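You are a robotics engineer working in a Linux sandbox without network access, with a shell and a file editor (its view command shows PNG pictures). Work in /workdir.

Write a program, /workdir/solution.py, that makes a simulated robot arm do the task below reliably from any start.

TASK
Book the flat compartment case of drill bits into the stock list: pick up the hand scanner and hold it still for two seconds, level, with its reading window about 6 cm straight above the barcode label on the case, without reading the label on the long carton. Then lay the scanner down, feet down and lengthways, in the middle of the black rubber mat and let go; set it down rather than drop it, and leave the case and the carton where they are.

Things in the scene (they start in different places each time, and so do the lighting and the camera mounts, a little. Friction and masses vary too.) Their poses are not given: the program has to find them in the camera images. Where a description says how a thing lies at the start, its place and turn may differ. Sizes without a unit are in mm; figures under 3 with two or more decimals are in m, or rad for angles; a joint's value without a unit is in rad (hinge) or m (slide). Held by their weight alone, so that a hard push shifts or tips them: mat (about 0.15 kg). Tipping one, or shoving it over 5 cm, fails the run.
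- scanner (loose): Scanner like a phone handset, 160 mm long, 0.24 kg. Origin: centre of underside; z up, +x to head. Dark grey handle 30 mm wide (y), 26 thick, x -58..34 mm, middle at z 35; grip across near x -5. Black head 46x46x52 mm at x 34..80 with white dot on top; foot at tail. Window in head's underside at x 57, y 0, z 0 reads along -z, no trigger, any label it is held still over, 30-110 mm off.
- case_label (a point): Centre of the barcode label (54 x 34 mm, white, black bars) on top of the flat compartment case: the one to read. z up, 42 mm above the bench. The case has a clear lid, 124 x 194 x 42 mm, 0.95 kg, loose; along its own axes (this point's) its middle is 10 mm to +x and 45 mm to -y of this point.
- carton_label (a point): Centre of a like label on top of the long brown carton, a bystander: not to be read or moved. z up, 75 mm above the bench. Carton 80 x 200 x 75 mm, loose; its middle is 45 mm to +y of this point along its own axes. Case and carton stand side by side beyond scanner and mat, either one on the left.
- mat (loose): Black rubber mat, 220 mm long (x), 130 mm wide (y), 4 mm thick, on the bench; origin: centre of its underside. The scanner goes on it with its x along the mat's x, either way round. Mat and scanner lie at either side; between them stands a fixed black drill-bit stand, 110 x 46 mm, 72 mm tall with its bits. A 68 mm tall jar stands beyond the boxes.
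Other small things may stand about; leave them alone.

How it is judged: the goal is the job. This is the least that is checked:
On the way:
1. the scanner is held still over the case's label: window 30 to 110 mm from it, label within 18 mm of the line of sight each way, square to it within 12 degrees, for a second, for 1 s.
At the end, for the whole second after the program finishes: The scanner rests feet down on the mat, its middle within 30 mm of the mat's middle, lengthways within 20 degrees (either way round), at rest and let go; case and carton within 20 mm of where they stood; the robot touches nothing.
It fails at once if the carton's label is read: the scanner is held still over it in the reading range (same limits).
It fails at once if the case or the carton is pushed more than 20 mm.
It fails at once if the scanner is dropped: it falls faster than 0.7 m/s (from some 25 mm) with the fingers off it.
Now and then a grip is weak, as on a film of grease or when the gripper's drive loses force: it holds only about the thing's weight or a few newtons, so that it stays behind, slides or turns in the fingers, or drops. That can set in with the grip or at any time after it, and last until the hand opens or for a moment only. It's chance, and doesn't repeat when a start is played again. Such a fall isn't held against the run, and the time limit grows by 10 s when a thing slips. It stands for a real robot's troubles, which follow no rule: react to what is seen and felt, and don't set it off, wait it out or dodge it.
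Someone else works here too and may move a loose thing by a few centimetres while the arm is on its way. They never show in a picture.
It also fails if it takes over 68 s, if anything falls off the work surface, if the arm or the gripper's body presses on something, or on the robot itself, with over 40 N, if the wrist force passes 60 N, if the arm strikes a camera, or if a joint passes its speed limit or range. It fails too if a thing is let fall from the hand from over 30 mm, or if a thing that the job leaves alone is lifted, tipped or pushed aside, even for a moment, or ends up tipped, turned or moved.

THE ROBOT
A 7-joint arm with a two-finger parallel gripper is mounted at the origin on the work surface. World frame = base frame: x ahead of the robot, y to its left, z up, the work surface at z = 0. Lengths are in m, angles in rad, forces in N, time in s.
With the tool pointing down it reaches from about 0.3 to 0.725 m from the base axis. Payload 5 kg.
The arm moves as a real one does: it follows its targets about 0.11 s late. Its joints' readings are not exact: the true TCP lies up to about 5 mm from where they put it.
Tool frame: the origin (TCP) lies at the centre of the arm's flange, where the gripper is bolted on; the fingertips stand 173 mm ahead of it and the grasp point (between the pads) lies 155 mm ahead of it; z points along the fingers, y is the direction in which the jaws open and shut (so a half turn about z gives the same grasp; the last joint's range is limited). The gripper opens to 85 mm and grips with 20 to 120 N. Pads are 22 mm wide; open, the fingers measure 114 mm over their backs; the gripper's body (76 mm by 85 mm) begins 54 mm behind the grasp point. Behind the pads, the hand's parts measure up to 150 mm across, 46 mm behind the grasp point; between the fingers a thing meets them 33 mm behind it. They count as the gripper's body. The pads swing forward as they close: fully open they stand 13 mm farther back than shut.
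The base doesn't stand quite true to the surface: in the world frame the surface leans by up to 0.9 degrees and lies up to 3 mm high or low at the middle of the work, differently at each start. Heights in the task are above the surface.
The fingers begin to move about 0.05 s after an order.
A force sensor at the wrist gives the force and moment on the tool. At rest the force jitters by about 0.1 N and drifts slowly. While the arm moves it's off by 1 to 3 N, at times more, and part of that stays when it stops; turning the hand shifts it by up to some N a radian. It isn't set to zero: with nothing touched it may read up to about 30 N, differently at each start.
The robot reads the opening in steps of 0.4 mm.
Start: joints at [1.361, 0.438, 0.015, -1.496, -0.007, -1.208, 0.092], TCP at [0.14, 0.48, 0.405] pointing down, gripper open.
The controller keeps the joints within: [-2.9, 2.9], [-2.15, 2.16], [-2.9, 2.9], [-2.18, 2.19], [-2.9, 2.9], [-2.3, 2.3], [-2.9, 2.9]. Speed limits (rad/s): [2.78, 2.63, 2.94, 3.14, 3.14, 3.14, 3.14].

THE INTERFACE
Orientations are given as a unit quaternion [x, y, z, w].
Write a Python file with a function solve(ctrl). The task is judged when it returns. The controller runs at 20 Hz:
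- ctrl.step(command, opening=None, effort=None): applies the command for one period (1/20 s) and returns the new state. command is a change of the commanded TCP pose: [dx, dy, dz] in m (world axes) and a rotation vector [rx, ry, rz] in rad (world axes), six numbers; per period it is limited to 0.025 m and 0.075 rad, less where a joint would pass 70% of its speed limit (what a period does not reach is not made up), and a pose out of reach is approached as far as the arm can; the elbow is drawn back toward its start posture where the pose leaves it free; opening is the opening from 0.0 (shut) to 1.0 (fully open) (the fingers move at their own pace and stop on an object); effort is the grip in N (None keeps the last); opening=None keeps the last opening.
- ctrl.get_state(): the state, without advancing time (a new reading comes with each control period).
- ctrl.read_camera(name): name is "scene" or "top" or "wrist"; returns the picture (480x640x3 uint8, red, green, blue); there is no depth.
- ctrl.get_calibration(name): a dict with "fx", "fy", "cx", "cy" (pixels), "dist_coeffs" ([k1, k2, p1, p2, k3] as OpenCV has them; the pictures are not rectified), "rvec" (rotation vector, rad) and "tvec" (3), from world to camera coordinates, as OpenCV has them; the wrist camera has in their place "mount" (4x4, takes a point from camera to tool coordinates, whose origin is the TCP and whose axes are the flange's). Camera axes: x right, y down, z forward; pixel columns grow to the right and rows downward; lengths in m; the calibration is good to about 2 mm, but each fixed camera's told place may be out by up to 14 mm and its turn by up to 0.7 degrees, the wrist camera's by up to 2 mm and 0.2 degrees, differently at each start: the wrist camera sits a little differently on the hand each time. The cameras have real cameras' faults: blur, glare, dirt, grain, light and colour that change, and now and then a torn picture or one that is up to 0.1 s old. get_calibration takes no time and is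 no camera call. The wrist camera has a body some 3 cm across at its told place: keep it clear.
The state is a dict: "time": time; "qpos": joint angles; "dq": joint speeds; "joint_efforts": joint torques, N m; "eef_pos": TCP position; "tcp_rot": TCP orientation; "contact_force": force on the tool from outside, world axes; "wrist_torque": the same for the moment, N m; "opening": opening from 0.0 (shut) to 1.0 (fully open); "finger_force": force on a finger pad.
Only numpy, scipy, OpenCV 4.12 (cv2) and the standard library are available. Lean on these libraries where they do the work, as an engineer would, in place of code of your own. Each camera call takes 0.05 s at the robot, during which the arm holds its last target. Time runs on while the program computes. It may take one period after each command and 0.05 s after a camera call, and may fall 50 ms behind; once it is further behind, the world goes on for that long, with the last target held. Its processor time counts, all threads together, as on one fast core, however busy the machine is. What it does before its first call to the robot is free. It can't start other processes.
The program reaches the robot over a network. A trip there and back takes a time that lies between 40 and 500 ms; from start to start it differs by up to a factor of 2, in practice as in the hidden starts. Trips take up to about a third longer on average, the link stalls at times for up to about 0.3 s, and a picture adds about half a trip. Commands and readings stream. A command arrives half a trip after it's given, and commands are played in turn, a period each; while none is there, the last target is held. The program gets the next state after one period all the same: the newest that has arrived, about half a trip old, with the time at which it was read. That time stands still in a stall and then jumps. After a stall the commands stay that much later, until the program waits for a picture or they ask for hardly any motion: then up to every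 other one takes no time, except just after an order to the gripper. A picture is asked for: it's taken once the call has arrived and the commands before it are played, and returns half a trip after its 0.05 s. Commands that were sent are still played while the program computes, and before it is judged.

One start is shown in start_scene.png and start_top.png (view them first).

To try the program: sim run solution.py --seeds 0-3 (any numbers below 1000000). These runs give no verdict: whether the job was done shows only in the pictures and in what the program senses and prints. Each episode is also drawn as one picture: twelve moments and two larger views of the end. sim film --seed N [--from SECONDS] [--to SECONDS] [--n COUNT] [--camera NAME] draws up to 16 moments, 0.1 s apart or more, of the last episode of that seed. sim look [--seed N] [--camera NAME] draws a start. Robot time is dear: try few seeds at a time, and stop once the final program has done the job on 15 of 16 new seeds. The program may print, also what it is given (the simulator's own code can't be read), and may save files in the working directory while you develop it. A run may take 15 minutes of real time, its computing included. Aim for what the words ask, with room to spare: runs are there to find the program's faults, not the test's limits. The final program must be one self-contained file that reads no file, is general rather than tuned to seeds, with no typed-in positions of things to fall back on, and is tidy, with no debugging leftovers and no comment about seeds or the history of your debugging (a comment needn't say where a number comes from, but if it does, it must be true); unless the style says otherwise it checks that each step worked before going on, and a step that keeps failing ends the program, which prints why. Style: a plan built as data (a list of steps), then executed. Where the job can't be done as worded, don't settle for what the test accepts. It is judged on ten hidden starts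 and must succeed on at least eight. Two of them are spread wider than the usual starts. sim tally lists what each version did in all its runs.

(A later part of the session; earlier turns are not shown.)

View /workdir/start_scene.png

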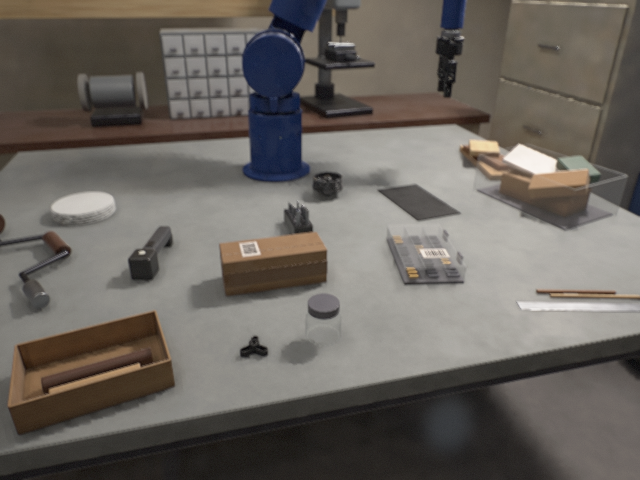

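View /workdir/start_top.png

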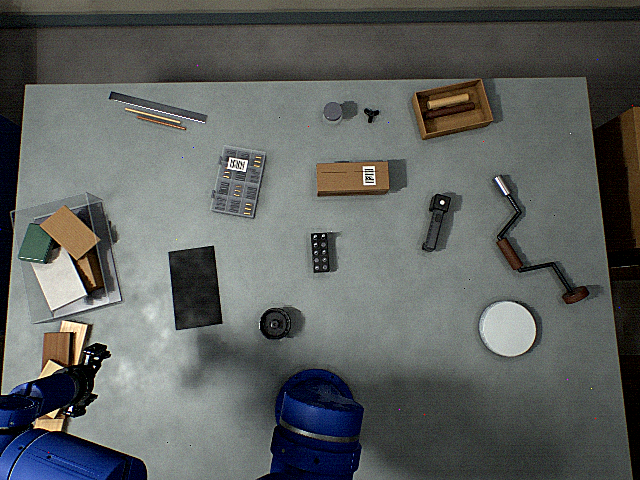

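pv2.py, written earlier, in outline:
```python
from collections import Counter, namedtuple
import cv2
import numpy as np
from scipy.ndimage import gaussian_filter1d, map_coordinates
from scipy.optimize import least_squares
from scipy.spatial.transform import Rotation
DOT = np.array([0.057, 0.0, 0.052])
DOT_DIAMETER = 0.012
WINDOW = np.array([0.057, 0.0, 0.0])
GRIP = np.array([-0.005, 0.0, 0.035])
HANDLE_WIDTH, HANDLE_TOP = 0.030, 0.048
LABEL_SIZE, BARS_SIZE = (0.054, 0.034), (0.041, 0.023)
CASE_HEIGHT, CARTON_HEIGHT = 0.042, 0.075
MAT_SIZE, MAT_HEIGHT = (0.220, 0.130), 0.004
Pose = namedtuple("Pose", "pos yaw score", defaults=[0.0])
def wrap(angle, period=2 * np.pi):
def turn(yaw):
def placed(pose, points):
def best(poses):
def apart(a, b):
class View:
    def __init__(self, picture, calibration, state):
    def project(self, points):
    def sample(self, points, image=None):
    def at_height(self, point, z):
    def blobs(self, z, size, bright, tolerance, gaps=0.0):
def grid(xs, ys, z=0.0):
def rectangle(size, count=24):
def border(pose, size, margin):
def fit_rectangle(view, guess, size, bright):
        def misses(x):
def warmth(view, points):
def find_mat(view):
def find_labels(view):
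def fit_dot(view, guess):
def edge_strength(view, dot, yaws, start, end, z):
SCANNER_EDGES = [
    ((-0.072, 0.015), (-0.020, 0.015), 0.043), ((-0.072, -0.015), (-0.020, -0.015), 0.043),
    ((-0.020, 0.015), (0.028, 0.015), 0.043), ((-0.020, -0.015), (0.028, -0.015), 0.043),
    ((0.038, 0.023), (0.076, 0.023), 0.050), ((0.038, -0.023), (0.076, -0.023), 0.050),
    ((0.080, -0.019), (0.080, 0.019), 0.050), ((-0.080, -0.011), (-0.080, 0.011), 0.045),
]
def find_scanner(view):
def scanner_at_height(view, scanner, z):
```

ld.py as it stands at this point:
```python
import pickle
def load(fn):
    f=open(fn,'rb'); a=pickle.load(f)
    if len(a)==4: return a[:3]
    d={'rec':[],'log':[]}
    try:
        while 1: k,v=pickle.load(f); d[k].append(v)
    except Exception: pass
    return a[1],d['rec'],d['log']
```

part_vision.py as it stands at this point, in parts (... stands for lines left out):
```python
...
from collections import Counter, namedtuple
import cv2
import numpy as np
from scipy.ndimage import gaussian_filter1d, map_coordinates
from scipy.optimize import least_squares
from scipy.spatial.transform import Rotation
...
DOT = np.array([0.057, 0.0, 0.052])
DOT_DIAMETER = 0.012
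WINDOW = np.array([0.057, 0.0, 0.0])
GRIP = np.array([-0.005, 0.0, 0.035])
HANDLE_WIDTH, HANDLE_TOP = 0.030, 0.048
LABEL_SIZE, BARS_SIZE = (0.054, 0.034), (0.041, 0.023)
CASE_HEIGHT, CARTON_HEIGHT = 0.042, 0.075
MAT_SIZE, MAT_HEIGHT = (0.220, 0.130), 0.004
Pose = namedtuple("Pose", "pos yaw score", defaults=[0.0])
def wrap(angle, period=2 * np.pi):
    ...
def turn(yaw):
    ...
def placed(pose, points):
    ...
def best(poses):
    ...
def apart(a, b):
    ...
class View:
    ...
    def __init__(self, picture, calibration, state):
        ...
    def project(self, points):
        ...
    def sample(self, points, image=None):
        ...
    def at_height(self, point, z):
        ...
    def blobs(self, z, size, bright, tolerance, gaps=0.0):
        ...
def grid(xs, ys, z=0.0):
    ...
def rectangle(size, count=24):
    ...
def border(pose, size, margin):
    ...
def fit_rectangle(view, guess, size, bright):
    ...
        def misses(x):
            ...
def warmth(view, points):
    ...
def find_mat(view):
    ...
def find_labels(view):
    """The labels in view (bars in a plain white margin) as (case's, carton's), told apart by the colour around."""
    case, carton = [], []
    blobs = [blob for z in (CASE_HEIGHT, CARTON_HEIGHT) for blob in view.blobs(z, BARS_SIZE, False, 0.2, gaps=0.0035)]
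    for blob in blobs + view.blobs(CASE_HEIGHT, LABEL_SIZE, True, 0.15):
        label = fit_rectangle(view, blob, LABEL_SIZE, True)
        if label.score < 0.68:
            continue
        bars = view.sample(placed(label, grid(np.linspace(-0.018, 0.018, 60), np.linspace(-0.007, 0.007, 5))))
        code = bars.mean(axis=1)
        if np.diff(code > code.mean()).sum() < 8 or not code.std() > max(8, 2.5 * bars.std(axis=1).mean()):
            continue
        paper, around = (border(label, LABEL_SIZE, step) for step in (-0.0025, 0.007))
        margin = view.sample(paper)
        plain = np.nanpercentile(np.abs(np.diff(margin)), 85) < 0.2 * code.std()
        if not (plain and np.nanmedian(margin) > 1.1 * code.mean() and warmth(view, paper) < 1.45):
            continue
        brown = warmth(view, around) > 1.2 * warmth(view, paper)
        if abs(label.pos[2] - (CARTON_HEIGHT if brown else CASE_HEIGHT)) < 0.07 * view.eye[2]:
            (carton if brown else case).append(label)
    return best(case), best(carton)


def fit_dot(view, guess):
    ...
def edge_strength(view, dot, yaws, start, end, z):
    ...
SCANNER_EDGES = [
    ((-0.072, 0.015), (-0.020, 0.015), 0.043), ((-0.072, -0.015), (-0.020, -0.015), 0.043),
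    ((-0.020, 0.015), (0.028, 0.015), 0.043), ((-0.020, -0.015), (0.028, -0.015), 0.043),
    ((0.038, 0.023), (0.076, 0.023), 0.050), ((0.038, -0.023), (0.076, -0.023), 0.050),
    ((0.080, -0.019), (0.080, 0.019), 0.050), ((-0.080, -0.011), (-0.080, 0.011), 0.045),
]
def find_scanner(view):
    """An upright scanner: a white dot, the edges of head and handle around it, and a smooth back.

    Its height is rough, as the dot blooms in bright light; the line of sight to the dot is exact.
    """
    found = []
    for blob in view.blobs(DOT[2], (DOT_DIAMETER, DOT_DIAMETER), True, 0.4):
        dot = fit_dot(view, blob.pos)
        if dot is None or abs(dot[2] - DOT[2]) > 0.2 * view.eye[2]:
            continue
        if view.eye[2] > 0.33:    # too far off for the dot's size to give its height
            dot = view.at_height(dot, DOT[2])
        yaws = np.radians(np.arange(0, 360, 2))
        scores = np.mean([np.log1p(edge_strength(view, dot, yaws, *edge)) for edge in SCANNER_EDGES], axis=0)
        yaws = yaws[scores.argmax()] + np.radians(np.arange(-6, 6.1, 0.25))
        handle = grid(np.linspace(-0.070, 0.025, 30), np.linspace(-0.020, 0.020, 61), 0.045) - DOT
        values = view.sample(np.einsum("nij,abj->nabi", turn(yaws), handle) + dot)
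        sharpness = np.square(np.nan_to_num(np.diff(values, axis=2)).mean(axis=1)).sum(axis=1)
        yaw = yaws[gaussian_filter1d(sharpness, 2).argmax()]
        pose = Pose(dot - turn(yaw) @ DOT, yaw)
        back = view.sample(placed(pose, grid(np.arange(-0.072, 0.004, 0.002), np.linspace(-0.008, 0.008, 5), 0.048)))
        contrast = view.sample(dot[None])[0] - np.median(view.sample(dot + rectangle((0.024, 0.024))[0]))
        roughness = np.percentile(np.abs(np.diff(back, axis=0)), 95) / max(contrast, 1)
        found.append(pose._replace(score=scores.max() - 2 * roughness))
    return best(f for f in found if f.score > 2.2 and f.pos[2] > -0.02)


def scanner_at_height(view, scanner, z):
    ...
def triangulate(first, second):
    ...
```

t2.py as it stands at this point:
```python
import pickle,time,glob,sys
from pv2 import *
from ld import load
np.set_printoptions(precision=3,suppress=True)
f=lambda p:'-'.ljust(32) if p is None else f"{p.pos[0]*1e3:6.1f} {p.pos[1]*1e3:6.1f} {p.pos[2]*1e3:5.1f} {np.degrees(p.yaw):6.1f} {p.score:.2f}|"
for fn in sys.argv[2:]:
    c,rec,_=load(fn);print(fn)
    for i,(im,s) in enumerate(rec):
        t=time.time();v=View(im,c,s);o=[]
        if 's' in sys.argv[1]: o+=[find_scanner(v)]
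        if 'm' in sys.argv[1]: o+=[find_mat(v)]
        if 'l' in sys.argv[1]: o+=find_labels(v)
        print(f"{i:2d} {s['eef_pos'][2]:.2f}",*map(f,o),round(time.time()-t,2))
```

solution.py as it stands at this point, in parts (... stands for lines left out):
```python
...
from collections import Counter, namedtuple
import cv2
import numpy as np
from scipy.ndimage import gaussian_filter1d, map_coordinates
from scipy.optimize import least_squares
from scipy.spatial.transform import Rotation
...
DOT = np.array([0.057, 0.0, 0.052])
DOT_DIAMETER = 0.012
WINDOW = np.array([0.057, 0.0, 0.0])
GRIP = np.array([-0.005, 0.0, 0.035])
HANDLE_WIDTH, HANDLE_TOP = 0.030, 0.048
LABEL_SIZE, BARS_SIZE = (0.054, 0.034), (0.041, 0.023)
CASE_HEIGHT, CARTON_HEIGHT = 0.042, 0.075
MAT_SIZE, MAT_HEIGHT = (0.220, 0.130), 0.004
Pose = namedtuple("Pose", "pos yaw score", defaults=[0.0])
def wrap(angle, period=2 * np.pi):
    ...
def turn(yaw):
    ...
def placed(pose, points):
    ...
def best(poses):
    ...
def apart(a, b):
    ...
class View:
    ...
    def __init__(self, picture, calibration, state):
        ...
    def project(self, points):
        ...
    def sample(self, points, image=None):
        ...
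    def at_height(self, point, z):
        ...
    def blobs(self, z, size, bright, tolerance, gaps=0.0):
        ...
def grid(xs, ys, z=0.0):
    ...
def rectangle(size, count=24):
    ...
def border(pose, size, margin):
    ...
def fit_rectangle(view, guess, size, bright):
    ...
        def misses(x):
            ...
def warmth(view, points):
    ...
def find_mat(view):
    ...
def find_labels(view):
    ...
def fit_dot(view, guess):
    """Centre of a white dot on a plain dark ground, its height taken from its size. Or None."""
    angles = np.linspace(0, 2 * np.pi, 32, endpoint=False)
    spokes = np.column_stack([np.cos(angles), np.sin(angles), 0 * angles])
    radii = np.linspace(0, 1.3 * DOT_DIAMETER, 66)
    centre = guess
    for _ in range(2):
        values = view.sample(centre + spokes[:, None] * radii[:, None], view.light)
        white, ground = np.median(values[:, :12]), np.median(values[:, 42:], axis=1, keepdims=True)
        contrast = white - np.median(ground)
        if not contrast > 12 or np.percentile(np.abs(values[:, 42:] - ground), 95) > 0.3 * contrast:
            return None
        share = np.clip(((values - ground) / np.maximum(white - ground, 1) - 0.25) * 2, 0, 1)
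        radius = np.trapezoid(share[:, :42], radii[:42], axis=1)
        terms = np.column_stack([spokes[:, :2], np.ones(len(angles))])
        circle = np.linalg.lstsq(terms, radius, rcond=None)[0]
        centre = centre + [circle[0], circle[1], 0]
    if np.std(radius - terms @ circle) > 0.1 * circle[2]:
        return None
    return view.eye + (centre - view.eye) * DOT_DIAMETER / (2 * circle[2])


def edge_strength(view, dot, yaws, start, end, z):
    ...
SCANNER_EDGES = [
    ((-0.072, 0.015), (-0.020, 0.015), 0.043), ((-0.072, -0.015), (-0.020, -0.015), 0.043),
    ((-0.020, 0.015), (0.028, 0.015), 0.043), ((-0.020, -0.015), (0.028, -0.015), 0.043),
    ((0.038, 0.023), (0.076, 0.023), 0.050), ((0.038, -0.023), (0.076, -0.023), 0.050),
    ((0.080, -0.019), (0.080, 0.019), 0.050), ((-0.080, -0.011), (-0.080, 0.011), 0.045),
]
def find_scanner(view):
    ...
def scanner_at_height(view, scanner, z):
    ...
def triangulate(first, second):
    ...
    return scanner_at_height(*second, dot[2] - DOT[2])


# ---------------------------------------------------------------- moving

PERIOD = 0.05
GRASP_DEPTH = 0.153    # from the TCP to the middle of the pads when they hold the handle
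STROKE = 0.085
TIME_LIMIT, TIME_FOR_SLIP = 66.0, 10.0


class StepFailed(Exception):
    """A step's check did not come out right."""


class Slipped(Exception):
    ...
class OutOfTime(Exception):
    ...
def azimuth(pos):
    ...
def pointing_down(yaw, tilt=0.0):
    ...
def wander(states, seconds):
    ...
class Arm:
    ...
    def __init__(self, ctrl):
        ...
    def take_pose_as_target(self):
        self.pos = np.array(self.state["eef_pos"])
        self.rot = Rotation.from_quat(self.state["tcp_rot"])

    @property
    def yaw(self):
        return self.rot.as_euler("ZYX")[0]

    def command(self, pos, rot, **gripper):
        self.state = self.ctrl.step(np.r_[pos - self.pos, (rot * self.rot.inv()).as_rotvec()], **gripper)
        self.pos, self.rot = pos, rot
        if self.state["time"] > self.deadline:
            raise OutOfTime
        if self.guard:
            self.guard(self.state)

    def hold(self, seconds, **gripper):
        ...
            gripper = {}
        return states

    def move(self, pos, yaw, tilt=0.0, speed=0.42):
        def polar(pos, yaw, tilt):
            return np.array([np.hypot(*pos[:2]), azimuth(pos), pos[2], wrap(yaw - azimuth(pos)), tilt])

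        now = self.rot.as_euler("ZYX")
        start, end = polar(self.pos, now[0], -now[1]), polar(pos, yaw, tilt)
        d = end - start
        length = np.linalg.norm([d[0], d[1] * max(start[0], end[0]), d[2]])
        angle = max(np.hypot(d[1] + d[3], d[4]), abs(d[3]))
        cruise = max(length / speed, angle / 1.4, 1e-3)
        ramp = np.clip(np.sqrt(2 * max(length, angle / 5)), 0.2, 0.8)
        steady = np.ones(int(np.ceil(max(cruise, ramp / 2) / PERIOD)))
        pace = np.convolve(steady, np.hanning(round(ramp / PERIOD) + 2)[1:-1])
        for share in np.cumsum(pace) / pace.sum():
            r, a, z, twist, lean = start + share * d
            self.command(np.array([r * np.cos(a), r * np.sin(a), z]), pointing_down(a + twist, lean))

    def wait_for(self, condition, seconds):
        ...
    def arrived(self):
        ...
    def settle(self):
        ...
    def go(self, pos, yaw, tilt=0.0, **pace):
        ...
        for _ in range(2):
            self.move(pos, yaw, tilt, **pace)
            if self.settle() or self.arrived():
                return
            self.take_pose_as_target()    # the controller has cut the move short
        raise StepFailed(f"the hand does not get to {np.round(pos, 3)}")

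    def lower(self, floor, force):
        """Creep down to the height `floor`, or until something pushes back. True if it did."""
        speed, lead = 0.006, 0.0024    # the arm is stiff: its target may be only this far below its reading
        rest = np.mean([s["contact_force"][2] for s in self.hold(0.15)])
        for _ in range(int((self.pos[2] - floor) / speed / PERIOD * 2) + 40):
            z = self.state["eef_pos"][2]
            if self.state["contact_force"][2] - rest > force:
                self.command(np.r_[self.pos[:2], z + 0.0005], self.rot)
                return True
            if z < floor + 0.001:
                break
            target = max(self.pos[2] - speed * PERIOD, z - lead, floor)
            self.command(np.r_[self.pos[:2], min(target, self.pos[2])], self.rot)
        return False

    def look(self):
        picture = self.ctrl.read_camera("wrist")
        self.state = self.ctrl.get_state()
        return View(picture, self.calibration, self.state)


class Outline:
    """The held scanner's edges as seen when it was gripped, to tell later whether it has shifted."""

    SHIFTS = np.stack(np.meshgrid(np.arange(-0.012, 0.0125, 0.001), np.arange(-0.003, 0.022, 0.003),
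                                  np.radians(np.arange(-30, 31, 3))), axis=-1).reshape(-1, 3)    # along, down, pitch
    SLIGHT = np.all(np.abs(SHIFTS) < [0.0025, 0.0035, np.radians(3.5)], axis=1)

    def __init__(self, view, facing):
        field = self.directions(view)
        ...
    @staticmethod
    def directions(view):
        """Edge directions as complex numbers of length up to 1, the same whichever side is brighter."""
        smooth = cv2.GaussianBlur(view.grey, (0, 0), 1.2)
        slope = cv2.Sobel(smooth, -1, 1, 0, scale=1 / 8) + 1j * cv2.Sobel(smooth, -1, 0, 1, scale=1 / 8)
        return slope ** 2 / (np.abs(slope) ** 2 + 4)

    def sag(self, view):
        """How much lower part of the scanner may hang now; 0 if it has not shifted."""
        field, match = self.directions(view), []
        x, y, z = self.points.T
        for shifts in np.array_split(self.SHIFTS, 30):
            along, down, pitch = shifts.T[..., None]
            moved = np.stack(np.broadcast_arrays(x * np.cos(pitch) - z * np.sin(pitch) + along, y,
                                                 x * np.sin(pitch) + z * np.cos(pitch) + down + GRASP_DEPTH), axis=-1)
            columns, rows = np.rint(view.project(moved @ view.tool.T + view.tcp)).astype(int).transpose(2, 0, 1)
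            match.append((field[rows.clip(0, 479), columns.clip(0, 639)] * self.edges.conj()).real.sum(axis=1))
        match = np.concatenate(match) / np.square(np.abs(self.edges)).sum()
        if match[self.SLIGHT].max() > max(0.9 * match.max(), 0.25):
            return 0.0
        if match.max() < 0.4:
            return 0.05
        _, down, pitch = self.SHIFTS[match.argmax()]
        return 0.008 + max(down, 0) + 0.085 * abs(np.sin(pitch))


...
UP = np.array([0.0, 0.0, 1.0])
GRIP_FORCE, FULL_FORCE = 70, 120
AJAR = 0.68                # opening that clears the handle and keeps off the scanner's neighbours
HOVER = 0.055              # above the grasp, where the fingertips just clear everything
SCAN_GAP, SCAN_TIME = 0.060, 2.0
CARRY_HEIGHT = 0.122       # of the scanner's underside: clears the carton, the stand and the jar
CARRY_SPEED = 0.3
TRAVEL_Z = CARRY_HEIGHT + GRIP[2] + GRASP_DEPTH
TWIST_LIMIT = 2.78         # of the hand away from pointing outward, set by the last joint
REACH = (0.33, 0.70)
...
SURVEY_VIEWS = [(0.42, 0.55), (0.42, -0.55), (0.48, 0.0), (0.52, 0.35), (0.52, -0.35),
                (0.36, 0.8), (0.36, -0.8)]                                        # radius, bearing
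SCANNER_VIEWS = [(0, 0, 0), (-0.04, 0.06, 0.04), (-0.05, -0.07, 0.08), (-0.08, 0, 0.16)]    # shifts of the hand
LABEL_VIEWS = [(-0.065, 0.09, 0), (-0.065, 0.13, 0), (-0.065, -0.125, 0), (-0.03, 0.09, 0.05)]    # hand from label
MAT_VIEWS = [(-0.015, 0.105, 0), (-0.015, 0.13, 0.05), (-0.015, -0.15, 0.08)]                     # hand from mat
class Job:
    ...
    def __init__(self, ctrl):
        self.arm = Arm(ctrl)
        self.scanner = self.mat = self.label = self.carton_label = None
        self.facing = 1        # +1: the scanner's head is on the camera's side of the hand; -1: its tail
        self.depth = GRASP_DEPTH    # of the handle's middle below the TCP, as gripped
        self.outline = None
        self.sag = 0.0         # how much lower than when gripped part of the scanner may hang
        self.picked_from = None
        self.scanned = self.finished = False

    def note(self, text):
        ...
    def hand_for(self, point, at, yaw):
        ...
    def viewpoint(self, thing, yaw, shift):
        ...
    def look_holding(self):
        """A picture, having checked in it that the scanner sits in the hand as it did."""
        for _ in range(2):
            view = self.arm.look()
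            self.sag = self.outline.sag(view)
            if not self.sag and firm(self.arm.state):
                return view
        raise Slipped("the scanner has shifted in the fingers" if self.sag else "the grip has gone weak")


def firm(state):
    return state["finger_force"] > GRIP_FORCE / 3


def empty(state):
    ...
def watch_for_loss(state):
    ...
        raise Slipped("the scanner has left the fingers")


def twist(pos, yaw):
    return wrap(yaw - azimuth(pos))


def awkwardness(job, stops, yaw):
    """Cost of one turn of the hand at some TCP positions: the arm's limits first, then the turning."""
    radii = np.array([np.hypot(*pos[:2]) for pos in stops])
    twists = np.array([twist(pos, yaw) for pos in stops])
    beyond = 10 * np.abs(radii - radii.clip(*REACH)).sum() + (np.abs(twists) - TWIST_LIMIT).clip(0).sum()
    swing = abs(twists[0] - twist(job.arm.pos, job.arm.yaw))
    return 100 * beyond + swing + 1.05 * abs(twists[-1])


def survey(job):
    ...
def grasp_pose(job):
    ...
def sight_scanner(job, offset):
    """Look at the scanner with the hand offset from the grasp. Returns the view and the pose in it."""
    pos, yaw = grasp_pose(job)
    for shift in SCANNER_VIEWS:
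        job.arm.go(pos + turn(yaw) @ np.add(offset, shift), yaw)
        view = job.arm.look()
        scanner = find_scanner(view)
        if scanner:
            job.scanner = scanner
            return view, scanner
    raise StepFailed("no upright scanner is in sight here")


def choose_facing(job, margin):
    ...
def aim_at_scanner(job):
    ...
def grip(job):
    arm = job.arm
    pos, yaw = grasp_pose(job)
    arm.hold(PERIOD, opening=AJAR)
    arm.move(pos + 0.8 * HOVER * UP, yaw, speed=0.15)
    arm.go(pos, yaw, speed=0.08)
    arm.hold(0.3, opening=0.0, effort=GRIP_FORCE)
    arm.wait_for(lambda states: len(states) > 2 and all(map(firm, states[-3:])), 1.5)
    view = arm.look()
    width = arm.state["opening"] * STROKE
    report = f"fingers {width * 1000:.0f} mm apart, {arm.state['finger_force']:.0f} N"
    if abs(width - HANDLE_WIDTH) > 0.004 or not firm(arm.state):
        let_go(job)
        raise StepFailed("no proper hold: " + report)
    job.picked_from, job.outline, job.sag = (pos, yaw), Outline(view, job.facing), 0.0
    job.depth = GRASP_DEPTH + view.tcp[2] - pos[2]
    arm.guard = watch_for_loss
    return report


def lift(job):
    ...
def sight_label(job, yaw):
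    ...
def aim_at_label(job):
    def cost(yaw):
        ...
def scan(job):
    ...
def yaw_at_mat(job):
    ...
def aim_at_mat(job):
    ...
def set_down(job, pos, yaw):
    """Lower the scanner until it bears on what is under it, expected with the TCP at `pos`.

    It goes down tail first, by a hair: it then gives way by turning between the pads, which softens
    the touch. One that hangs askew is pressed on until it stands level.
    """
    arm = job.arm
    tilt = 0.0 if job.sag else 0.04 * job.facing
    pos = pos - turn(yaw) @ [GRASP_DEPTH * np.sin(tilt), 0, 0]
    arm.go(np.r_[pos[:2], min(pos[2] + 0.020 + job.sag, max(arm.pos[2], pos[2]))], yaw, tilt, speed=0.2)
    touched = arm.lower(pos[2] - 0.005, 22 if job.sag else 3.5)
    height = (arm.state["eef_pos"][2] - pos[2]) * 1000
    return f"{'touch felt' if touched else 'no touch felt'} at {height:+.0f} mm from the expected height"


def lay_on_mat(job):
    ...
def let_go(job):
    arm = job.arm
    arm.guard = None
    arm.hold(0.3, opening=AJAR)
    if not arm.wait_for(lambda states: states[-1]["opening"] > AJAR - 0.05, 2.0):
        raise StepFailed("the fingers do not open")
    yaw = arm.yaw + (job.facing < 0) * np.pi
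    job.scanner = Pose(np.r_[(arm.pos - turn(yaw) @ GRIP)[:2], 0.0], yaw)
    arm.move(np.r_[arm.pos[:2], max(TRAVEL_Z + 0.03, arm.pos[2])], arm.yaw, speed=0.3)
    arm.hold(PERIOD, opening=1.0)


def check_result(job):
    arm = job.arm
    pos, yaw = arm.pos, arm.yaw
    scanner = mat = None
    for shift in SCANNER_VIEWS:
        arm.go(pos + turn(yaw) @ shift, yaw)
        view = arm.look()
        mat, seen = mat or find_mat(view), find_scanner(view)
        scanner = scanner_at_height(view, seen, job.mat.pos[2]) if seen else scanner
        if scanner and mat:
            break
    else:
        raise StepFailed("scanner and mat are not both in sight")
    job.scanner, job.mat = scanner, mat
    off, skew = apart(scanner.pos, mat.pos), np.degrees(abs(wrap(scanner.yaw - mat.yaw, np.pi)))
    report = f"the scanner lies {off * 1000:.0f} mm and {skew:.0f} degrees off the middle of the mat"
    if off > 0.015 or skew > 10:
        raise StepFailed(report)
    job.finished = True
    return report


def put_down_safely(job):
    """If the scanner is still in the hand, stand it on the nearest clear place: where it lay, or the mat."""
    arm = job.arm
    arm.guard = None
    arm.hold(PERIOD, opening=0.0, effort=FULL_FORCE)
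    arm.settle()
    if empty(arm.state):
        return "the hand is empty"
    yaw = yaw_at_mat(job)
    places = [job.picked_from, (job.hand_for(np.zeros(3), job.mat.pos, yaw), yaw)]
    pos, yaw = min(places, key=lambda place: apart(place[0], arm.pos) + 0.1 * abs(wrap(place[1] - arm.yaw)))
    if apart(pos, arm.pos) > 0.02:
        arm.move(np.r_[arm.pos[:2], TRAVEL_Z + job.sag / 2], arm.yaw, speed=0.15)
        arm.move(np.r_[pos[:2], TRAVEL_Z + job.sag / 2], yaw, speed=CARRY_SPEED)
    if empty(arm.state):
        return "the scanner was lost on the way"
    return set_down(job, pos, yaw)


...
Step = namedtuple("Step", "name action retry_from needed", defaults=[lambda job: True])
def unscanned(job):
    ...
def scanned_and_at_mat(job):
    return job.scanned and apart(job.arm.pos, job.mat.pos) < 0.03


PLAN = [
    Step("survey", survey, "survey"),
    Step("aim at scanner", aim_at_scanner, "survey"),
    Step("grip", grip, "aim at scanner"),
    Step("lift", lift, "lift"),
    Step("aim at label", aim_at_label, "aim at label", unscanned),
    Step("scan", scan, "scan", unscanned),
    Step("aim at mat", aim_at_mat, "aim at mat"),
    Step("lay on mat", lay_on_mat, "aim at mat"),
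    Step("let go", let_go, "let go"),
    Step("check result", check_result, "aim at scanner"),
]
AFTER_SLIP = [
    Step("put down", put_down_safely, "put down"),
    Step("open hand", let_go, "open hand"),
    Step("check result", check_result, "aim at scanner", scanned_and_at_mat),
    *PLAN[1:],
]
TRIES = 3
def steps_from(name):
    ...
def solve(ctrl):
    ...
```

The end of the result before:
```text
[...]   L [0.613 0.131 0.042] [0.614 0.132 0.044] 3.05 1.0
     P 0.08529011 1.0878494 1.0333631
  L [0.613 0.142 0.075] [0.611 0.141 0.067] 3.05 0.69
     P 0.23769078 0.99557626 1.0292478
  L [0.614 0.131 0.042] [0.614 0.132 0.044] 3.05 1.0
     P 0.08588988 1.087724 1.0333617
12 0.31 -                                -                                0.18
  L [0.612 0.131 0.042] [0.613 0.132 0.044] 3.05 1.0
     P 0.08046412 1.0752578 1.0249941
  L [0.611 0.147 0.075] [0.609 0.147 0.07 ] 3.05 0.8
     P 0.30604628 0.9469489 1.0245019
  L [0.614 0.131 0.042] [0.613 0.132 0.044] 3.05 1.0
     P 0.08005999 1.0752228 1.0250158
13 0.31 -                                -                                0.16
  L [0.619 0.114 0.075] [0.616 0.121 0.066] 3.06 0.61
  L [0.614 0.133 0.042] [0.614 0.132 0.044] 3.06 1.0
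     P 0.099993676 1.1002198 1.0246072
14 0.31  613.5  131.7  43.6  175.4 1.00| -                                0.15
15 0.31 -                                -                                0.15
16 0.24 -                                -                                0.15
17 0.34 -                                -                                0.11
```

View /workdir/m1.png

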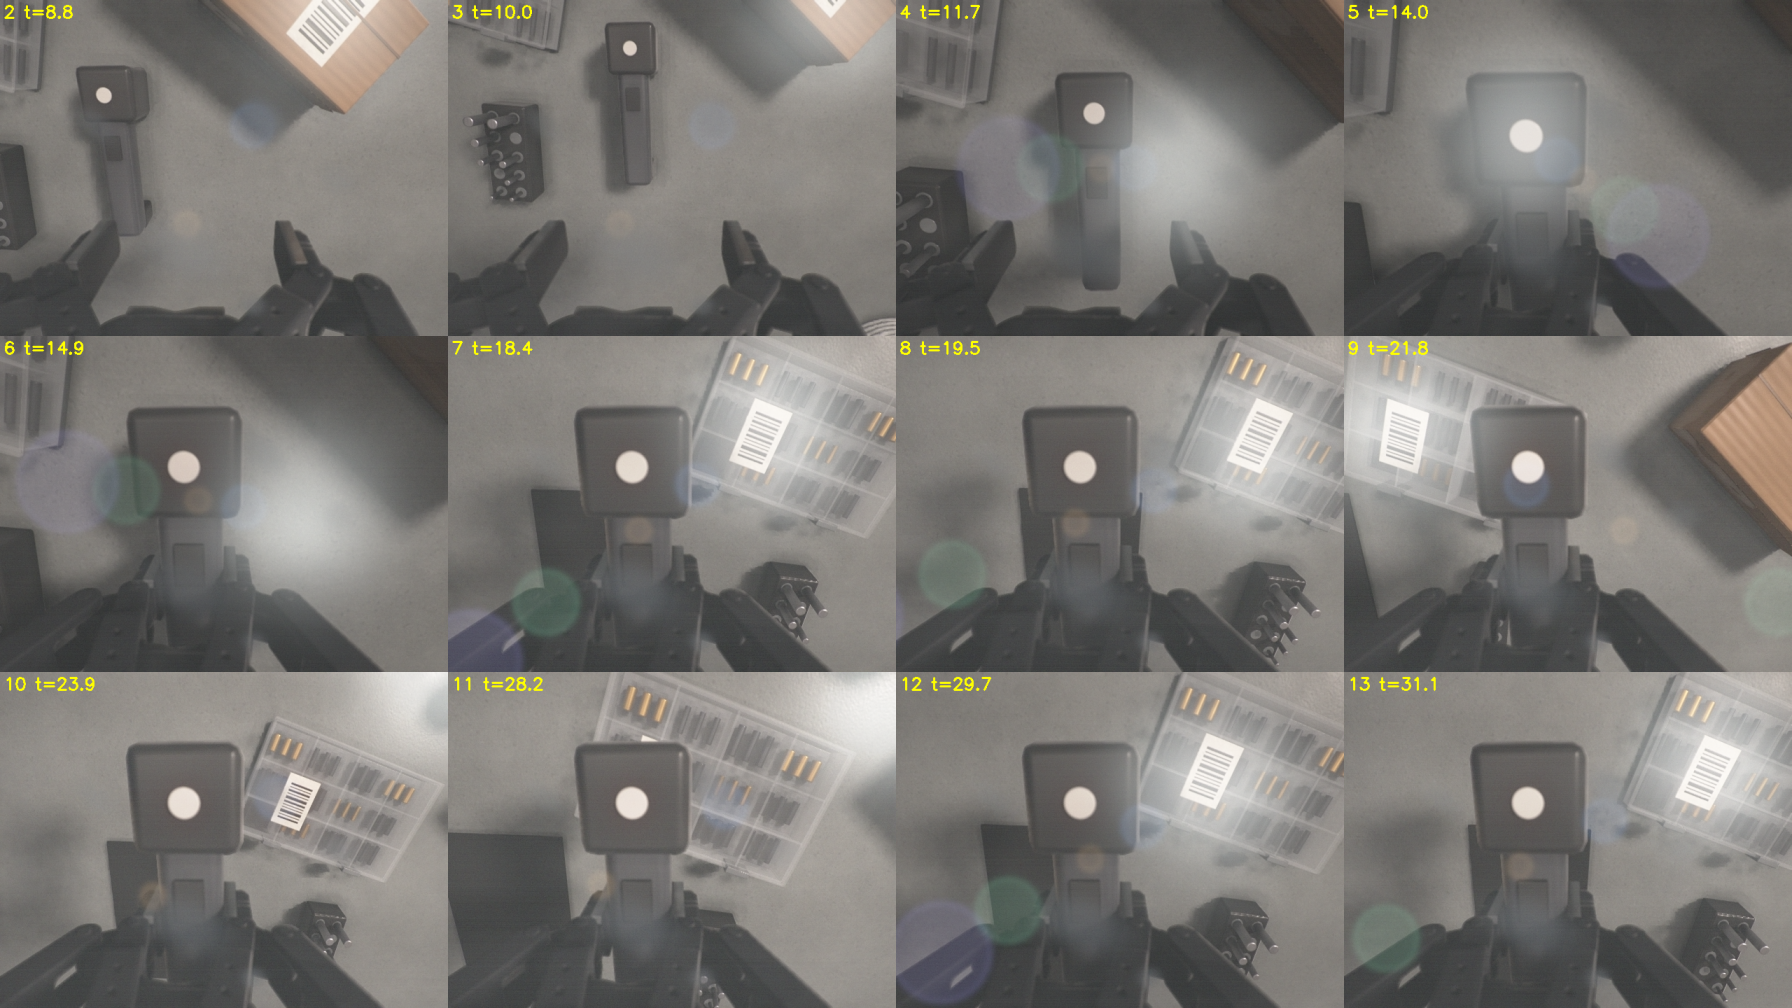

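```bash
cd /workdir; sed -i 's/np.nanmedian(margin) > 1.1 \* code.mean()/np.nanmedian(margin) > code.mean() + 0.5 * code.std()/; s/max(8, 2.5/max(6, 2.5/' part_vision.py
sed 's/^        brown = /        print("  W",round(float(warmth(view, around)\/warmth(view, paper)),2),round(label.pos[2],3),round(view.eye[2],1),label.pos.round(2))\n&/; s/^        found.append(pose._replace(score=scores.max() - 2 \* roughness))/&; print("  S",round(float(found[-1].score),2),round(float(roughness),2),round(float(contrast)),round(view.eye[2],2),pose.pos.round(3))/' part_vision.py > pv2.py; sed -i 's/t=time.time();v=View/if s["opening"]<.5 and "s" in sys.argv[1]: continue\n        t=time.time();v=View/' t2.py
python3 t2.py l data/*.pkl > o.txt & python3 t2.py s data/*.pkl > o2.txt; wait; grep "^  W" o.txt | sort -k2,2n | awk '$2>0.99 && $2<1.55' | uniq; grep "^  S" o2.txt | grep -v nan| sort -k2,2n | awk '$2>1.6 && $2<2.75'; awk '/^data/{f=$1} /^ ?[0-9]+ 0\.[0-9]+ /{ if($3!="-"){ if(f in x && ((x[f]-$3)^2+(y[f]-$4)^2)>200) print "jump",f,$0; x[f]=$3;y[f]=$4}}' o.txt
```

```text
  W 1.0 0.039 0.3 [ 0.6  -0.07  0.04]
  W 1.0 0.043 0.3 [0.64 0.23 0.04]
  W 1.0 0.043 0.6 [ 0.49 -0.18  0.04]
  W 1.0 0.045 0.6 [0.67 0.15 0.05]
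  W 1.0 0.059 0.3 [0.63 0.22 0.06]
  W 1.01 0.039 0.3 [ 0.58 -0.26  0.04]
  W 1.01 0.046 0.3 [0.65 0.23 0.05]
  W 1.01 0.047 0.3 [0.65 0.23 0.05]
  W 1.01 0.05 0.6 [0.64 0.23 0.05]
  W 1.01 0.051 0.3 [0.64 0.23 0.05]
  W 1.02 0.039 0.3 [0.67 0.15 0.04]
  W 1.02 0.04 0.3 [0.67 0.15 0.04]
  W 1.02 0.046 0.3 [ 0.6  -0.1   0.05]
  W 1.04 0.042 0.3 [ 0.61 -0.21  0.04]
  W 1.04 0.044 0.3 [0.66 0.2  0.04]
  W 1.04 0.046 0.3 [ 0.6  -0.1   0.05]
  W 1.07 0.055 0.6 [ 0.66 -0.07  0.06]
  W 1.07 0.056 0.6 [ 0.66 -0.07  0.06]
  W 1.07 0.057 0.6 [0.65 0.2  0.06]
  W 1.07 0.058 0.6 [0.65 0.2  0.06]
  W 1.08 0.065 0.6 [ 0.66 -0.06  0.06]
  W 1.08 0.065 0.6 [ 0.66 -0.06  0.07]
  W 1.08 0.066 0.6 [ 0.66 -0.06  0.07]
  W 1.09 0.041 0.3 [0.52 0.19 0.04]
  W 1.09 0.042 0.3 [0.52 0.19 0.04]
  W 1.09 0.058 0.6 [0.61 0.29 0.06]
  W 1.12 0.047 0.3 [0.62 0.29 0.05]
  W 1.28 0.074 0.6 [ 0.66 -0.2   0.07]
  W 1.32 0.077 0.6 [ 0.62 -0.21  0.08]
  W 1.36 0.063 0.6 [0.71 0.1  0.06]
  W 1.36 0.071 0.6 [ 0.65 -0.24  0.07]
  W 1.36 0.091 0.6 [0.67 0.15 0.09]
  W 1.37 0.077 0.6 [0.67 0.11 0.08]
  W 1.37 0.09 0.6 [0.67 0.15 0.09]
  W 1.4 0.069 0.6 [0.63 0.15 0.07]
  W 1.43 0.068 0.6 [ 0.62 -0.26  0.07]
  W 1.44 0.065 0.6 [ 0.64 -0.21  0.07]
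  W 1.48 0.068 0.6 [0.62 0.15 0.07]
  W 1.49 0.064 0.6 [0.62 0.14 0.06]
  W 1.49 0.066 0.6 [0.71 0.19 0.07]
  W 1.49 0.068 0.6 [0.62 0.15 0.07]
  W 1.49 0.071 0.6 [0.64 0.14 0.07]
  W 1.5 0.066 0.4 [ 0.58 -0.22  0.07]
  W 1.5 0.067 0.6 [ 0.58 -0.22  0.07]
  W 1.5 0.068 0.6 [0.71 0.18 0.07]
  W 1.51 0.062 0.6 [0.69 0.13 0.06]
  W 1.51 0.066 0.6 [ 0.58 -0.22  0.07]
  W 1.51 0.069 0.6 [0.71 0.19 0.07]
  W 1.52 0.062 0.6 [ 0.71 -0.21  0.06]
  W 1.52 0.064 0.6 [0.64 0.16 0.06]
  W 1.52 0.069 0.6 [ 0.66 -0.2   0.07]
  W 1.52 0.07 0.6 [0.67 0.16 0.07]
  W 1.52 0.072 0.6 [ 0.58 -0.22  0.07]
  W 1.53 0.061 0.6 [0.65 0.1  0.06]
  W 1.53 0.065 0.6 [0.64 0.16 0.07]
  W 1.53 0.071 0.4 [ 0.58 -0.22  0.07]
  W 1.54 0.069 0.4 [0.65 0.09 0.07]
  W 1.54 0.071 0.4 [0.62 0.14 0.07]
  S 1.62 0.14 86 0.39 [ 0.378 -0.046 -0.   ]
  S 1.64 0.15 46 0.63 [ 0.355 -0.042  0.   ]
  S 1.65 0.09 132 0.4 [ 0.383 -0.18  -0.   ]
  S 1.68 0.1 67 0.61 [0.435 0.02  0.   ]
  S 1.75 0.08 87 0.63 [ 0.453 -0.081  0.   ]
  S 1.76 0.03 97 0.39 [ 0.39  -0.003 -0.   ]
  S 1.76 0.09 151 0.32 [ 0.424  0.049 -0.06 ]
  S 1.76 0.1 30 0.63 [0.408 0.122 0.   ]
  S 1.79 0.09 97 0.61 [0.413 0.005 0.   ]
  S 1.79 0.22 97 0.27 [ 0.368 -0.04  -0.008]
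  S 1.82 0.08 154 0.63 [0.382 0.242 0.   ]
  S 1.83 0.15 100 0.63 [0.399 0.032 0.   ]
  S 1.86 0.12 110 0.63 [ 0.337 -0.064  0.   ]
  S 1.87 0.14 57 0.63 [0.387 0.085 0.   ]
  S 1.88 0.13 80 0.63 [ 0.342 -0.015  0.   ]
  S 1.88 0.38 166 0.24 [ 0.37  -0.024 -0.037]
  S 1.89 0.16 103 0.63 [0.399 0.032 0.   ]
  S 1.92 0.33 99 0.4 [ 0.361 -0.298 -0.   ]
  S 1.94 0.06 98 0.63 [0.392 0.067 0.   ]
  S 2.02 0.07 156 0.4 [ 0.456 -0.05  -0.   ]
  S 2.05 0.03 102 0.63 [ 0.348 -0.042  0.   ]
  S 2.07 0.02 98 0.63 [ 0.349 -0.041  0.   ]
  S 2.09 0.04 101 0.63 [0.393 0.063 0.   ]
  S 2.19 0.05 111 0.28 [ 0.51  -0.099  0.004]
  S 2.24 0.06 148 0.63 [ 0.362 -0.285  0.   ]
  S 2.29 0.1 62 0.63 [ 0.378 -0.186  0.   ]
  S 2.39 0.04 85 0.63 [ 0.51  -0.098  0.   ]
  S 2.6 0.08 130 0.6 [ 0.378 -0.182  0.   ]
  S 2.61 0.05 93 0.21 [ 0.51  -0.097  0.002]
  S 2.64 0.11 162 0.63 [ 0.36  -0.304  0.   ]
  S 2.66 0.03 110 0.63 [ 0.511 -0.1    0.   ]
```

```bash
cd /workdir; sed -i 's/GRIP_FORCE \/ 3/GRIP_FORCE \/ 4/; s/pos\[2\] + 0.020 + job.sag/pos[2] + 0.018 + job.sag/; s/arm.lower(pos\[2\] - 0.005/arm.lower(pos[2] - 0.008/' part_job.py; cat part_vision.py part_arm.py part_hand.py part_job.py > solution.py
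cat > inj1.py <<'E'

def inject(job):
    arm=job.arm; pos,yaw=job.picked_from; arm.guard=None; t=0.35*job.facing
    arm.hold(.5,opening=AJAR); p=pos-GRASP_DEPTH*UP-pointing_down(yaw,t).apply([0,0,GRASP_DEPTH])
    arm.go(p+0.004*UP,yaw,t,speed=.1); arm.hold(.8,opening=0); arm.move(p+.12*UP,yaw,t); arm.move(np.r_[pos[:2],TRAVEL_Z],yaw); arm.guard=watch_for_loss
PLAN[3]=Step("lift",inject,"lift")
_s=set_down
def set_down(job,*a): job.note(f"sag {job.sag}"); return _s(job,*a)
E
cat > inj2.py <<'E'

def inject(job):
    arm=job.arm; yaw=job.label.yaw+np.pi/2
    # along the case, whichever way covers it (chosen by hand for this start)
    yaw=yaw+wrap(DIR-yaw,np.pi)*0 if abs(wrap(DIR-yaw))<1.57 else yaw+np.pi
    p=job.hand_for(WINDOW,job.label.pos,yaw); arm.move(np.r_[p[:2],TRAVEL_Z],yaw); print(set_down(job,p,yaw))
    arm.guard=None; arm.hold(.5,opening=AJAR); arm.move(p+.06*UP,yaw); arm.guard=watch_for_loss; arm.hold(1.5,opening=0)
DIR=1.5
PLAN[5]=Step("scan",inject,"scan")
E
cat solution.py inj1.py hook.py > dev.py; sim run dev.py --seeds 11; cat solution.py inj2.py hook.py > dev.py; sim run dev.py --seeds 0
```

```text
seed 11: ran (57.27 s, 1.88 s of it while the program computed)
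  peaks (forces smoothed over 0.04 s; joint_speed as a share of its limit): {'wrist_N': 38.14, 'joint_speed': 0.41}
  printed:
    data/r221141649.pkl
      5.9 s  survey: scanner at [ 0.358 -0.299], mat at [0.471 0.27 ], label at [ 0.578 -0.263], carton_label at [0.652 0.091]
      9.9 s  aim at scanner: scanner at [ 0.359 -0.298 -0.004]
     12.0 s  grip: fingers 29 mm apart, 70 N
     15.9 s  lift: done
     18.3 s  aim at label FAILED: the scanner has shifted in the fingers
     20.6 s  sag 0.050499999999999996
     28.5 s  put down: touch felt at +32 mm from the expected height
     29.8 s  open hand: done
     32.5 s  aim at scanner: scanner at [ 0.345 -0.297 -0.002]
     34.7 s  grip: fingers 29 mm apart, 70 N
     36.5 s  lift: done
     38.7 s  aim at label: label at [ 0.578 -0.263  0.039]
     44.1 s  scan: held still with the window 60 mm above the label, 1 mm aside
     47.6 s  aim at mat: mat at [ 0.472  0.272 -0.003]
     49.8 s  sag 0.0
     53.4 s  lay on mat: touch felt at +5 mm from the expected height
     54.9 s  let go: done
     55.8 s  check result: the scanner lies 4 mm and 0 degrees off the middle of the mat
seed 11 drawn, picture: /workdir/pics/film_42_11.png
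1 run
seed 0: ran (59.57 s, 2.42 s of it while the program computed)
  peaks (forces smoothed over 0.04 s; joint_speed as a share of its limit): {'wrist_N': 9.28, 'joint_speed': 0.72}
  printed:
    data/r221209093.pkl
      6.0 s  survey: scanner at [ 0.38  -0.356], mat at [0.509 0.392], label at [0.651 0.204], carton_label at [ 0.592 -0.205]
     10.6 s  aim at scanner: scanner at [ 0.38  -0.354  0.003]
     12.7 s  grip: fingers 29 mm apart, 69 N
     14.5 s  lift: done
     18.4 s  aim at label: label at [0.657 0.203 0.044]
    touch felt at +5 mm from the expected height
     27.1 s  scan FAILED: the scanner has left the fingers
     27.6 s  put down: the hand is empty
     28.8 s  open hand: done
     35.8 s  aim at scanner: scanner at [0.663 0.146 0.046]
     38.6 s  grip: fingers 29 mm apart, 70 N
     40.2 s  lift: done
     41.8 s  aim at label: label at [0.657 0.204 0.051]
     47.5 s  scan: held still with the window 60 mm above the label, 1 mm aside
     50.9 s  aim at mat: mat at [0.51  0.392 0.006]
     56.0 s  lay on mat: touch felt at +8 mm from the expected height
     57.4 s  let go: done
     58.1 s  check result: the scanner lies 2 mm and 0 degrees off the middle of the mat
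seed 0 drawn, picture: /workdir/pics/film_43_0.png
1 run
```

```bash
cd /workdir; sed 's/^        if match\[self.SLIGHT\]/        o=np.argsort(-match)[:8]; print(np.c_[self.SHIFTS[o]*[1000,1000,57.3],match[o]].round(2), match[self.SLIGHT].max())\n&/' solution.py > pv2.py; python3 - <<'E'
from pv2 import *
from ld import load
np.set_printoptions(suppress=True)
c,r,_=load('data/r221141649.pkl'); V=lambda i:View(r[i][0],c,r[i][1])
o=Outline(V(4),1); o.sag(V(5)); o.sag(V(6))
c,r2,_=load('data/r220085982.pkl'); r,r1=r2,r; o=Outline(V(4),1); o.sag(V(5))
cv2.imwrite('m1.png',np.hstack([r1[4][0],r1[5][0]])[...,::-1])
E
```

View /workdir/m1.png

```text
[[ 0.   -3.   30.    0.8 ]
 [-4.    9.   18.    0.8 ]
 [-1.    0.   27.    0.79]
 [-2.    3.   24.    0.79]
 [-2.    0.   27.    0.78]
 [-3.    6.   24.    0.78]
 [-2.    3.   27.    0.77]
 [-3.    3.   24.    0.77]] 0.28144607
[[ 0.   -3.   30.    0.8 ]
 [-1.    0.   27.    0.8 ]
 [-2.    3.   24.    0.8 ]
 [-4.    9.   18.    0.8 ]
 [-2.    0.   27.    0.78]
 [-3.    3.   24.    0.77]
 [-3.    6.   24.    0.77]
 [-2.    3.   27.    0.77]] 0.25921315
[[ 2.   18.   -3.    0.9 ]
 [ 1.   18.    0.    0.9 ]
 [ 3.   21.   -6.    0.88]
 [ 1.   15.    0.    0.88]
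 [ 1.   12.    3.    0.88]
 [ 0.   12.    6.    0.88]
 [ 1.   15.    3.    0.87]
 [ 0.   15.    3.    0.85]] 0.46890295
```

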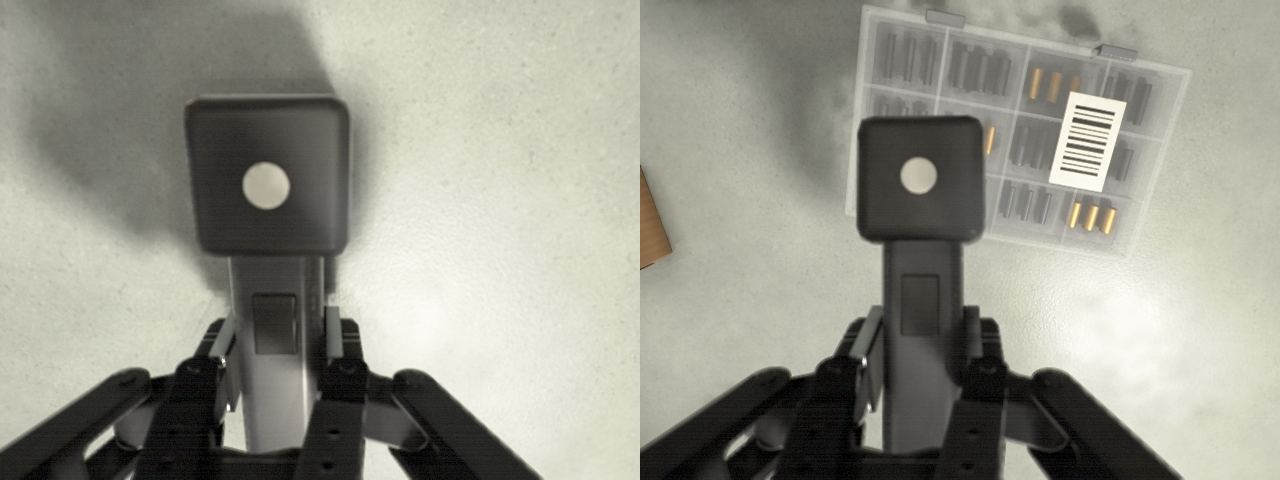

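```bash
cd /workdir; python3 - <<'E'
def rep(s,a,b):
    assert a in s,a
    return s.replace(a,b)
s=open('part_hand.py').read()
s=rep(s,'''    def sag(self, view):
        """How much lower part of the scanner may hang now; 0 if it has not shifted."""''','''    def slip(self, view):
        """How far the scanner has slid down and turned between the pads; None if it has not."""''')
a=s.index("            return 0.0")
s=s[:a]+'''            return None
        if match.max() < 0.4:
            return Slip(0.04, 0.0)    # beyond recognition: allow for it hanging low
        _, down, pitch = self.SHIFTS[match > 0.96 * match.max()].mean(axis=0)
        return Slip(max(down, 0.0), pitch)
'''
s=rep(s,"\n\nclass Outline:","\n\nSlip = namedtuple(\"Slip\", \"down pitch\")\n\n\nclass Outline:")
open('part_hand.py','w').write(s)

s=open('part_arm.py').read()
s=rep(s,'''    def command(''','''    @property
    def tilt(self):
        return -self.rot.as_euler("ZYX")[1]

    def command(''')
s=rep(s,'''        now = self.rot.as_euler("ZYX")
        start, end = polar(self.pos, now[0], -now[1]), polar''','''        start, end = polar(self.pos, self.yaw, self.tilt), polar''')
s=rep(s,'''    def lower(self, floor, force):''','''    def lower(self, floor):''')
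s=rep(s,"- rest > force:","- rest > TOUCH_FORCE:")
s=rep(s,"STROKE = 0.085\n","STROKE = 0.085\nTOUCH_FORCE = 3.5\n")
open('part_arm.py','w').write(s)

s=open('part_job.py').read()
s=rep(s,"        self.sag = 0.0         # how much lower than when gripped part of the scanner may hang\n","")
s=rep(s,'''            self.sag = self.outline.sag(view)
            if not self.sag and firm''','''            slip = self.outline.slip(view)
            if not slip and firm''')
s=rep(s,'fingers" if self.sag else','fingers" if slip else')
s=rep(s,"job.picked_from, job.outline, job.sag = (pos, yaw), Outline(view, job.facing), 0.0","job.picked_from, job.outline = (pos, yaw), Outline(view, job.facing)")
a=s.index("def set_down"); b=s.index("    height = (arm.state")
s=s[:a]+'''def set_down(job, pos, yaw, slip=None):
    """Lower the scanner until it bears on what is under it, expected with the upright hand at `pos`.

    It goes down tail first, by a hair: it then gives way by turning between the pads, which softens
    the touch. If it has turned in the fingers, the hand leans so as to bring it level.
    """
    arm = job.arm
    tilt, clearance = (slip.pitch, 0.025 + slip.down) if slip else (0.04 * job.facing, 0.018)
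    pos = pos - GRASP_DEPTH * (UP + pointing_down(yaw, tilt).apply(UP))
    arm.go(np.r_[pos[:2], np.clip(arm.pos[2], pos[2], pos[2] + clearance)], yaw, tilt, speed=0.2)
    touched = arm.lower(pos[2] - 0.008)
'''+s[b:]
s=rep(s,'''    job.scanner = Pose(np.r_[(arm.pos - turn(yaw) @ GRIP)[:2], 0.0], yaw)
    arm.move(np.r_[arm.pos[:2], max(TRAVEL_Z + 0.03, arm.pos[2])], arm.yaw, speed=0.3)''','''    under_hand = arm.pos + arm.rot.apply(GRASP_DEPTH * UP) - turn(yaw) @ GRIP
    job.scanner = Pose(np.r_[under_hand[:2], 0.0], yaw)
    arm.move(np.r_[arm.pos[:2], max(TRAVEL_Z + 0.03, arm.pos[2])], arm.yaw, arm.tilt, speed=0.3)''')
s=rep(s,"    pos, yaw = arm.pos, arm.yaw\n","    pos, yaw = np.r_[job.scanner.pos[:2], arm.pos[2]], arm.yaw\n")
s=rep(s,"return job.scanned and apart(job.arm.pos, job.mat.pos) < 0.03","return job.scanned and apart(job.scanner.pos, job.mat.pos) < 0.03")
s=rep(s,'''        arm.move(np.r_[arm.pos[:2], TRAVEL_Z + job.sag / 2], arm.yaw, speed=0.15)
        arm.move(np.r_[pos[:2], TRAVEL_Z + job.sag / 2], yaw, speed=CARRY_SPEED)
    if empty(arm.state):
        return "the scanner was lost on the way"
    return set_down(job, pos, yaw)''','''        arm.move(np.r_[arm.pos[:2], TRAVEL_Z + 0.02], arm.yaw, speed=0.15)
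        arm.go(np.r_[pos[:2], TRAVEL_Z + 0.02], yaw, speed=CARRY_SPEED)
    slip = job.outline.slip(arm.look())
    if empty(arm.state):
        return "the scanner was lost on the way"
    return set_down(job, pos, yaw, slip)''')
s=rep(s,"job.arm.go(pos + turn(yaw) @ np.add(offset, shift), yaw)","job.arm.go(within_reach(pos + turn(yaw) @ np.add(offset, shift)), yaw)")
s=rep(s,'''def awkwardness''','''def within_reach(pos):
    return np.r_[pos[:2] * min(1.0, REACH[1] / np.hypot(*pos[:2])), pos[2]]


def awkwardness''')
open('part_job.py','w').write(s)
E
cat part_vision.py part_arm.py part_hand.py part_job.py > solution.py; sed -i 's/job.note(f"sag {job.sag}")/job.note(f"slip {a[2:]}")/' inj1.py
cat solution.py inj1.py hook.py > dev.py; sim run dev.py --seeds 11;sim run dev.py --seeds 3; sim film --seed 11 --from 20 --to 29 --n 8
```

```text
seed 11: ran (56.52 s, 2.02 s of it while the program computed)
  peaks (forces smoothed over 0.04 s; joint_speed as a share of its limit): {'wrist_N': 33.48, 'joint_speed': 0.45}
  printed:
    data/r221334044.pkl
      6.0 s  survey: scanner at [ 0.358 -0.299], mat at [0.471 0.27 ], label at [ 0.578 -0.263], carton_label at [0.652 0.091]
      9.9 s  aim at scanner: scanner at [ 0.359 -0.298 -0.004]
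     12.0 s  grip: fingers 29 mm apart, 70 N
     15.8 s  lift: done
     18.1 s  aim at label FAILED: the scanner has shifted in the fingers
     21.1 s  slip (Slip(down=np.float64(0.0045000000000000005), pitch=np.float64(0.39269908169872414)),)
     27.1 s  put down: touch felt at +9 mm from the expected height
     28.6 s  open hand: done
     31.4 s  aim at scanner: scanner at [ 0.359 -0.3   -0.003]
     33.5 s  grip: fingers 29 mm apart, 70 N
     35.4 s  lift: done
     37.5 s  aim at label: label at [ 0.578 -0.263  0.039]
     42.8 s  scan: held still with the window 60 mm above the label, 0 mm aside
     46.3 s  aim at mat: mat at [ 0.472  0.272 -0.002]
     48.5 s  slip ()
     52.5 s  lay on mat: touch felt at +3 mm from the expected height
     53.9 s  let go: done
     55.0 s  check result: the scanner lies 4 mm and 0 degrees off the middle of the mat
seed 11 drawn, picture: /workdir/pics/film_44_11.png
1 run
seed 3: ran (58.43 s, 1.96 s of it while the program computed)
  peaks (forces smoothed over 0.04 s; joint_speed as a share of its limit): {'wrist_N': 22.47, 'joint_speed': 0.47}; upsets: ['scanner was moved 25 mm at 7.6 s']
  printed:
    data/r221396542.pkl
      5.8 s  survey: scanner at [0.474 0.171], mat at [ 0.416 -0.2  ], label at [0.698 0.05 ], carton_label at [ 0.664 -0.204]
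     10.1 s  aim at scanner: scanner at [ 0.462  0.192 -0.003]
     12.4 s  grip: fingers 29 mm apart, 69 N
     16.2 s  lift: done
     19.1 s  aim at label FAILED: the scanner has shifted in the fingers
     22.2 s  slip (Slip(down=np.float64(0.004), pitch=np.float64(-0.3141592653589793)),)
     28.6 s  put down: touch felt at +7 mm from the expected height
     30.0 s  open hand: done
     32.9 s  aim at scanner: scanner at [ 0.464  0.191 -0.002]
     35.0 s  grip: fingers 29 mm apart, 68 N
     36.8 s  lift: done
     39.1 s  aim at label: label at [0.699 0.052 0.04 ]
     45.4 s  scan: held still with the window 60 mm above the label, 1 mm aside
     48.3 s  aim at mat: mat at [ 0.416 -0.201 -0.003]
     50.5 s  slip ()
     54.8 s  lay on mat: touch felt at +5 mm from the expected height
     56.1 s  let go: done
     57.0 s  check result: the scanner lies 3 mm and 0 degrees off the middle of the mat
seed 3 drawn, picture: /workdir/pics/film_45_3.png
1 run
picture: /workdir/pics/part_1_11.png
```

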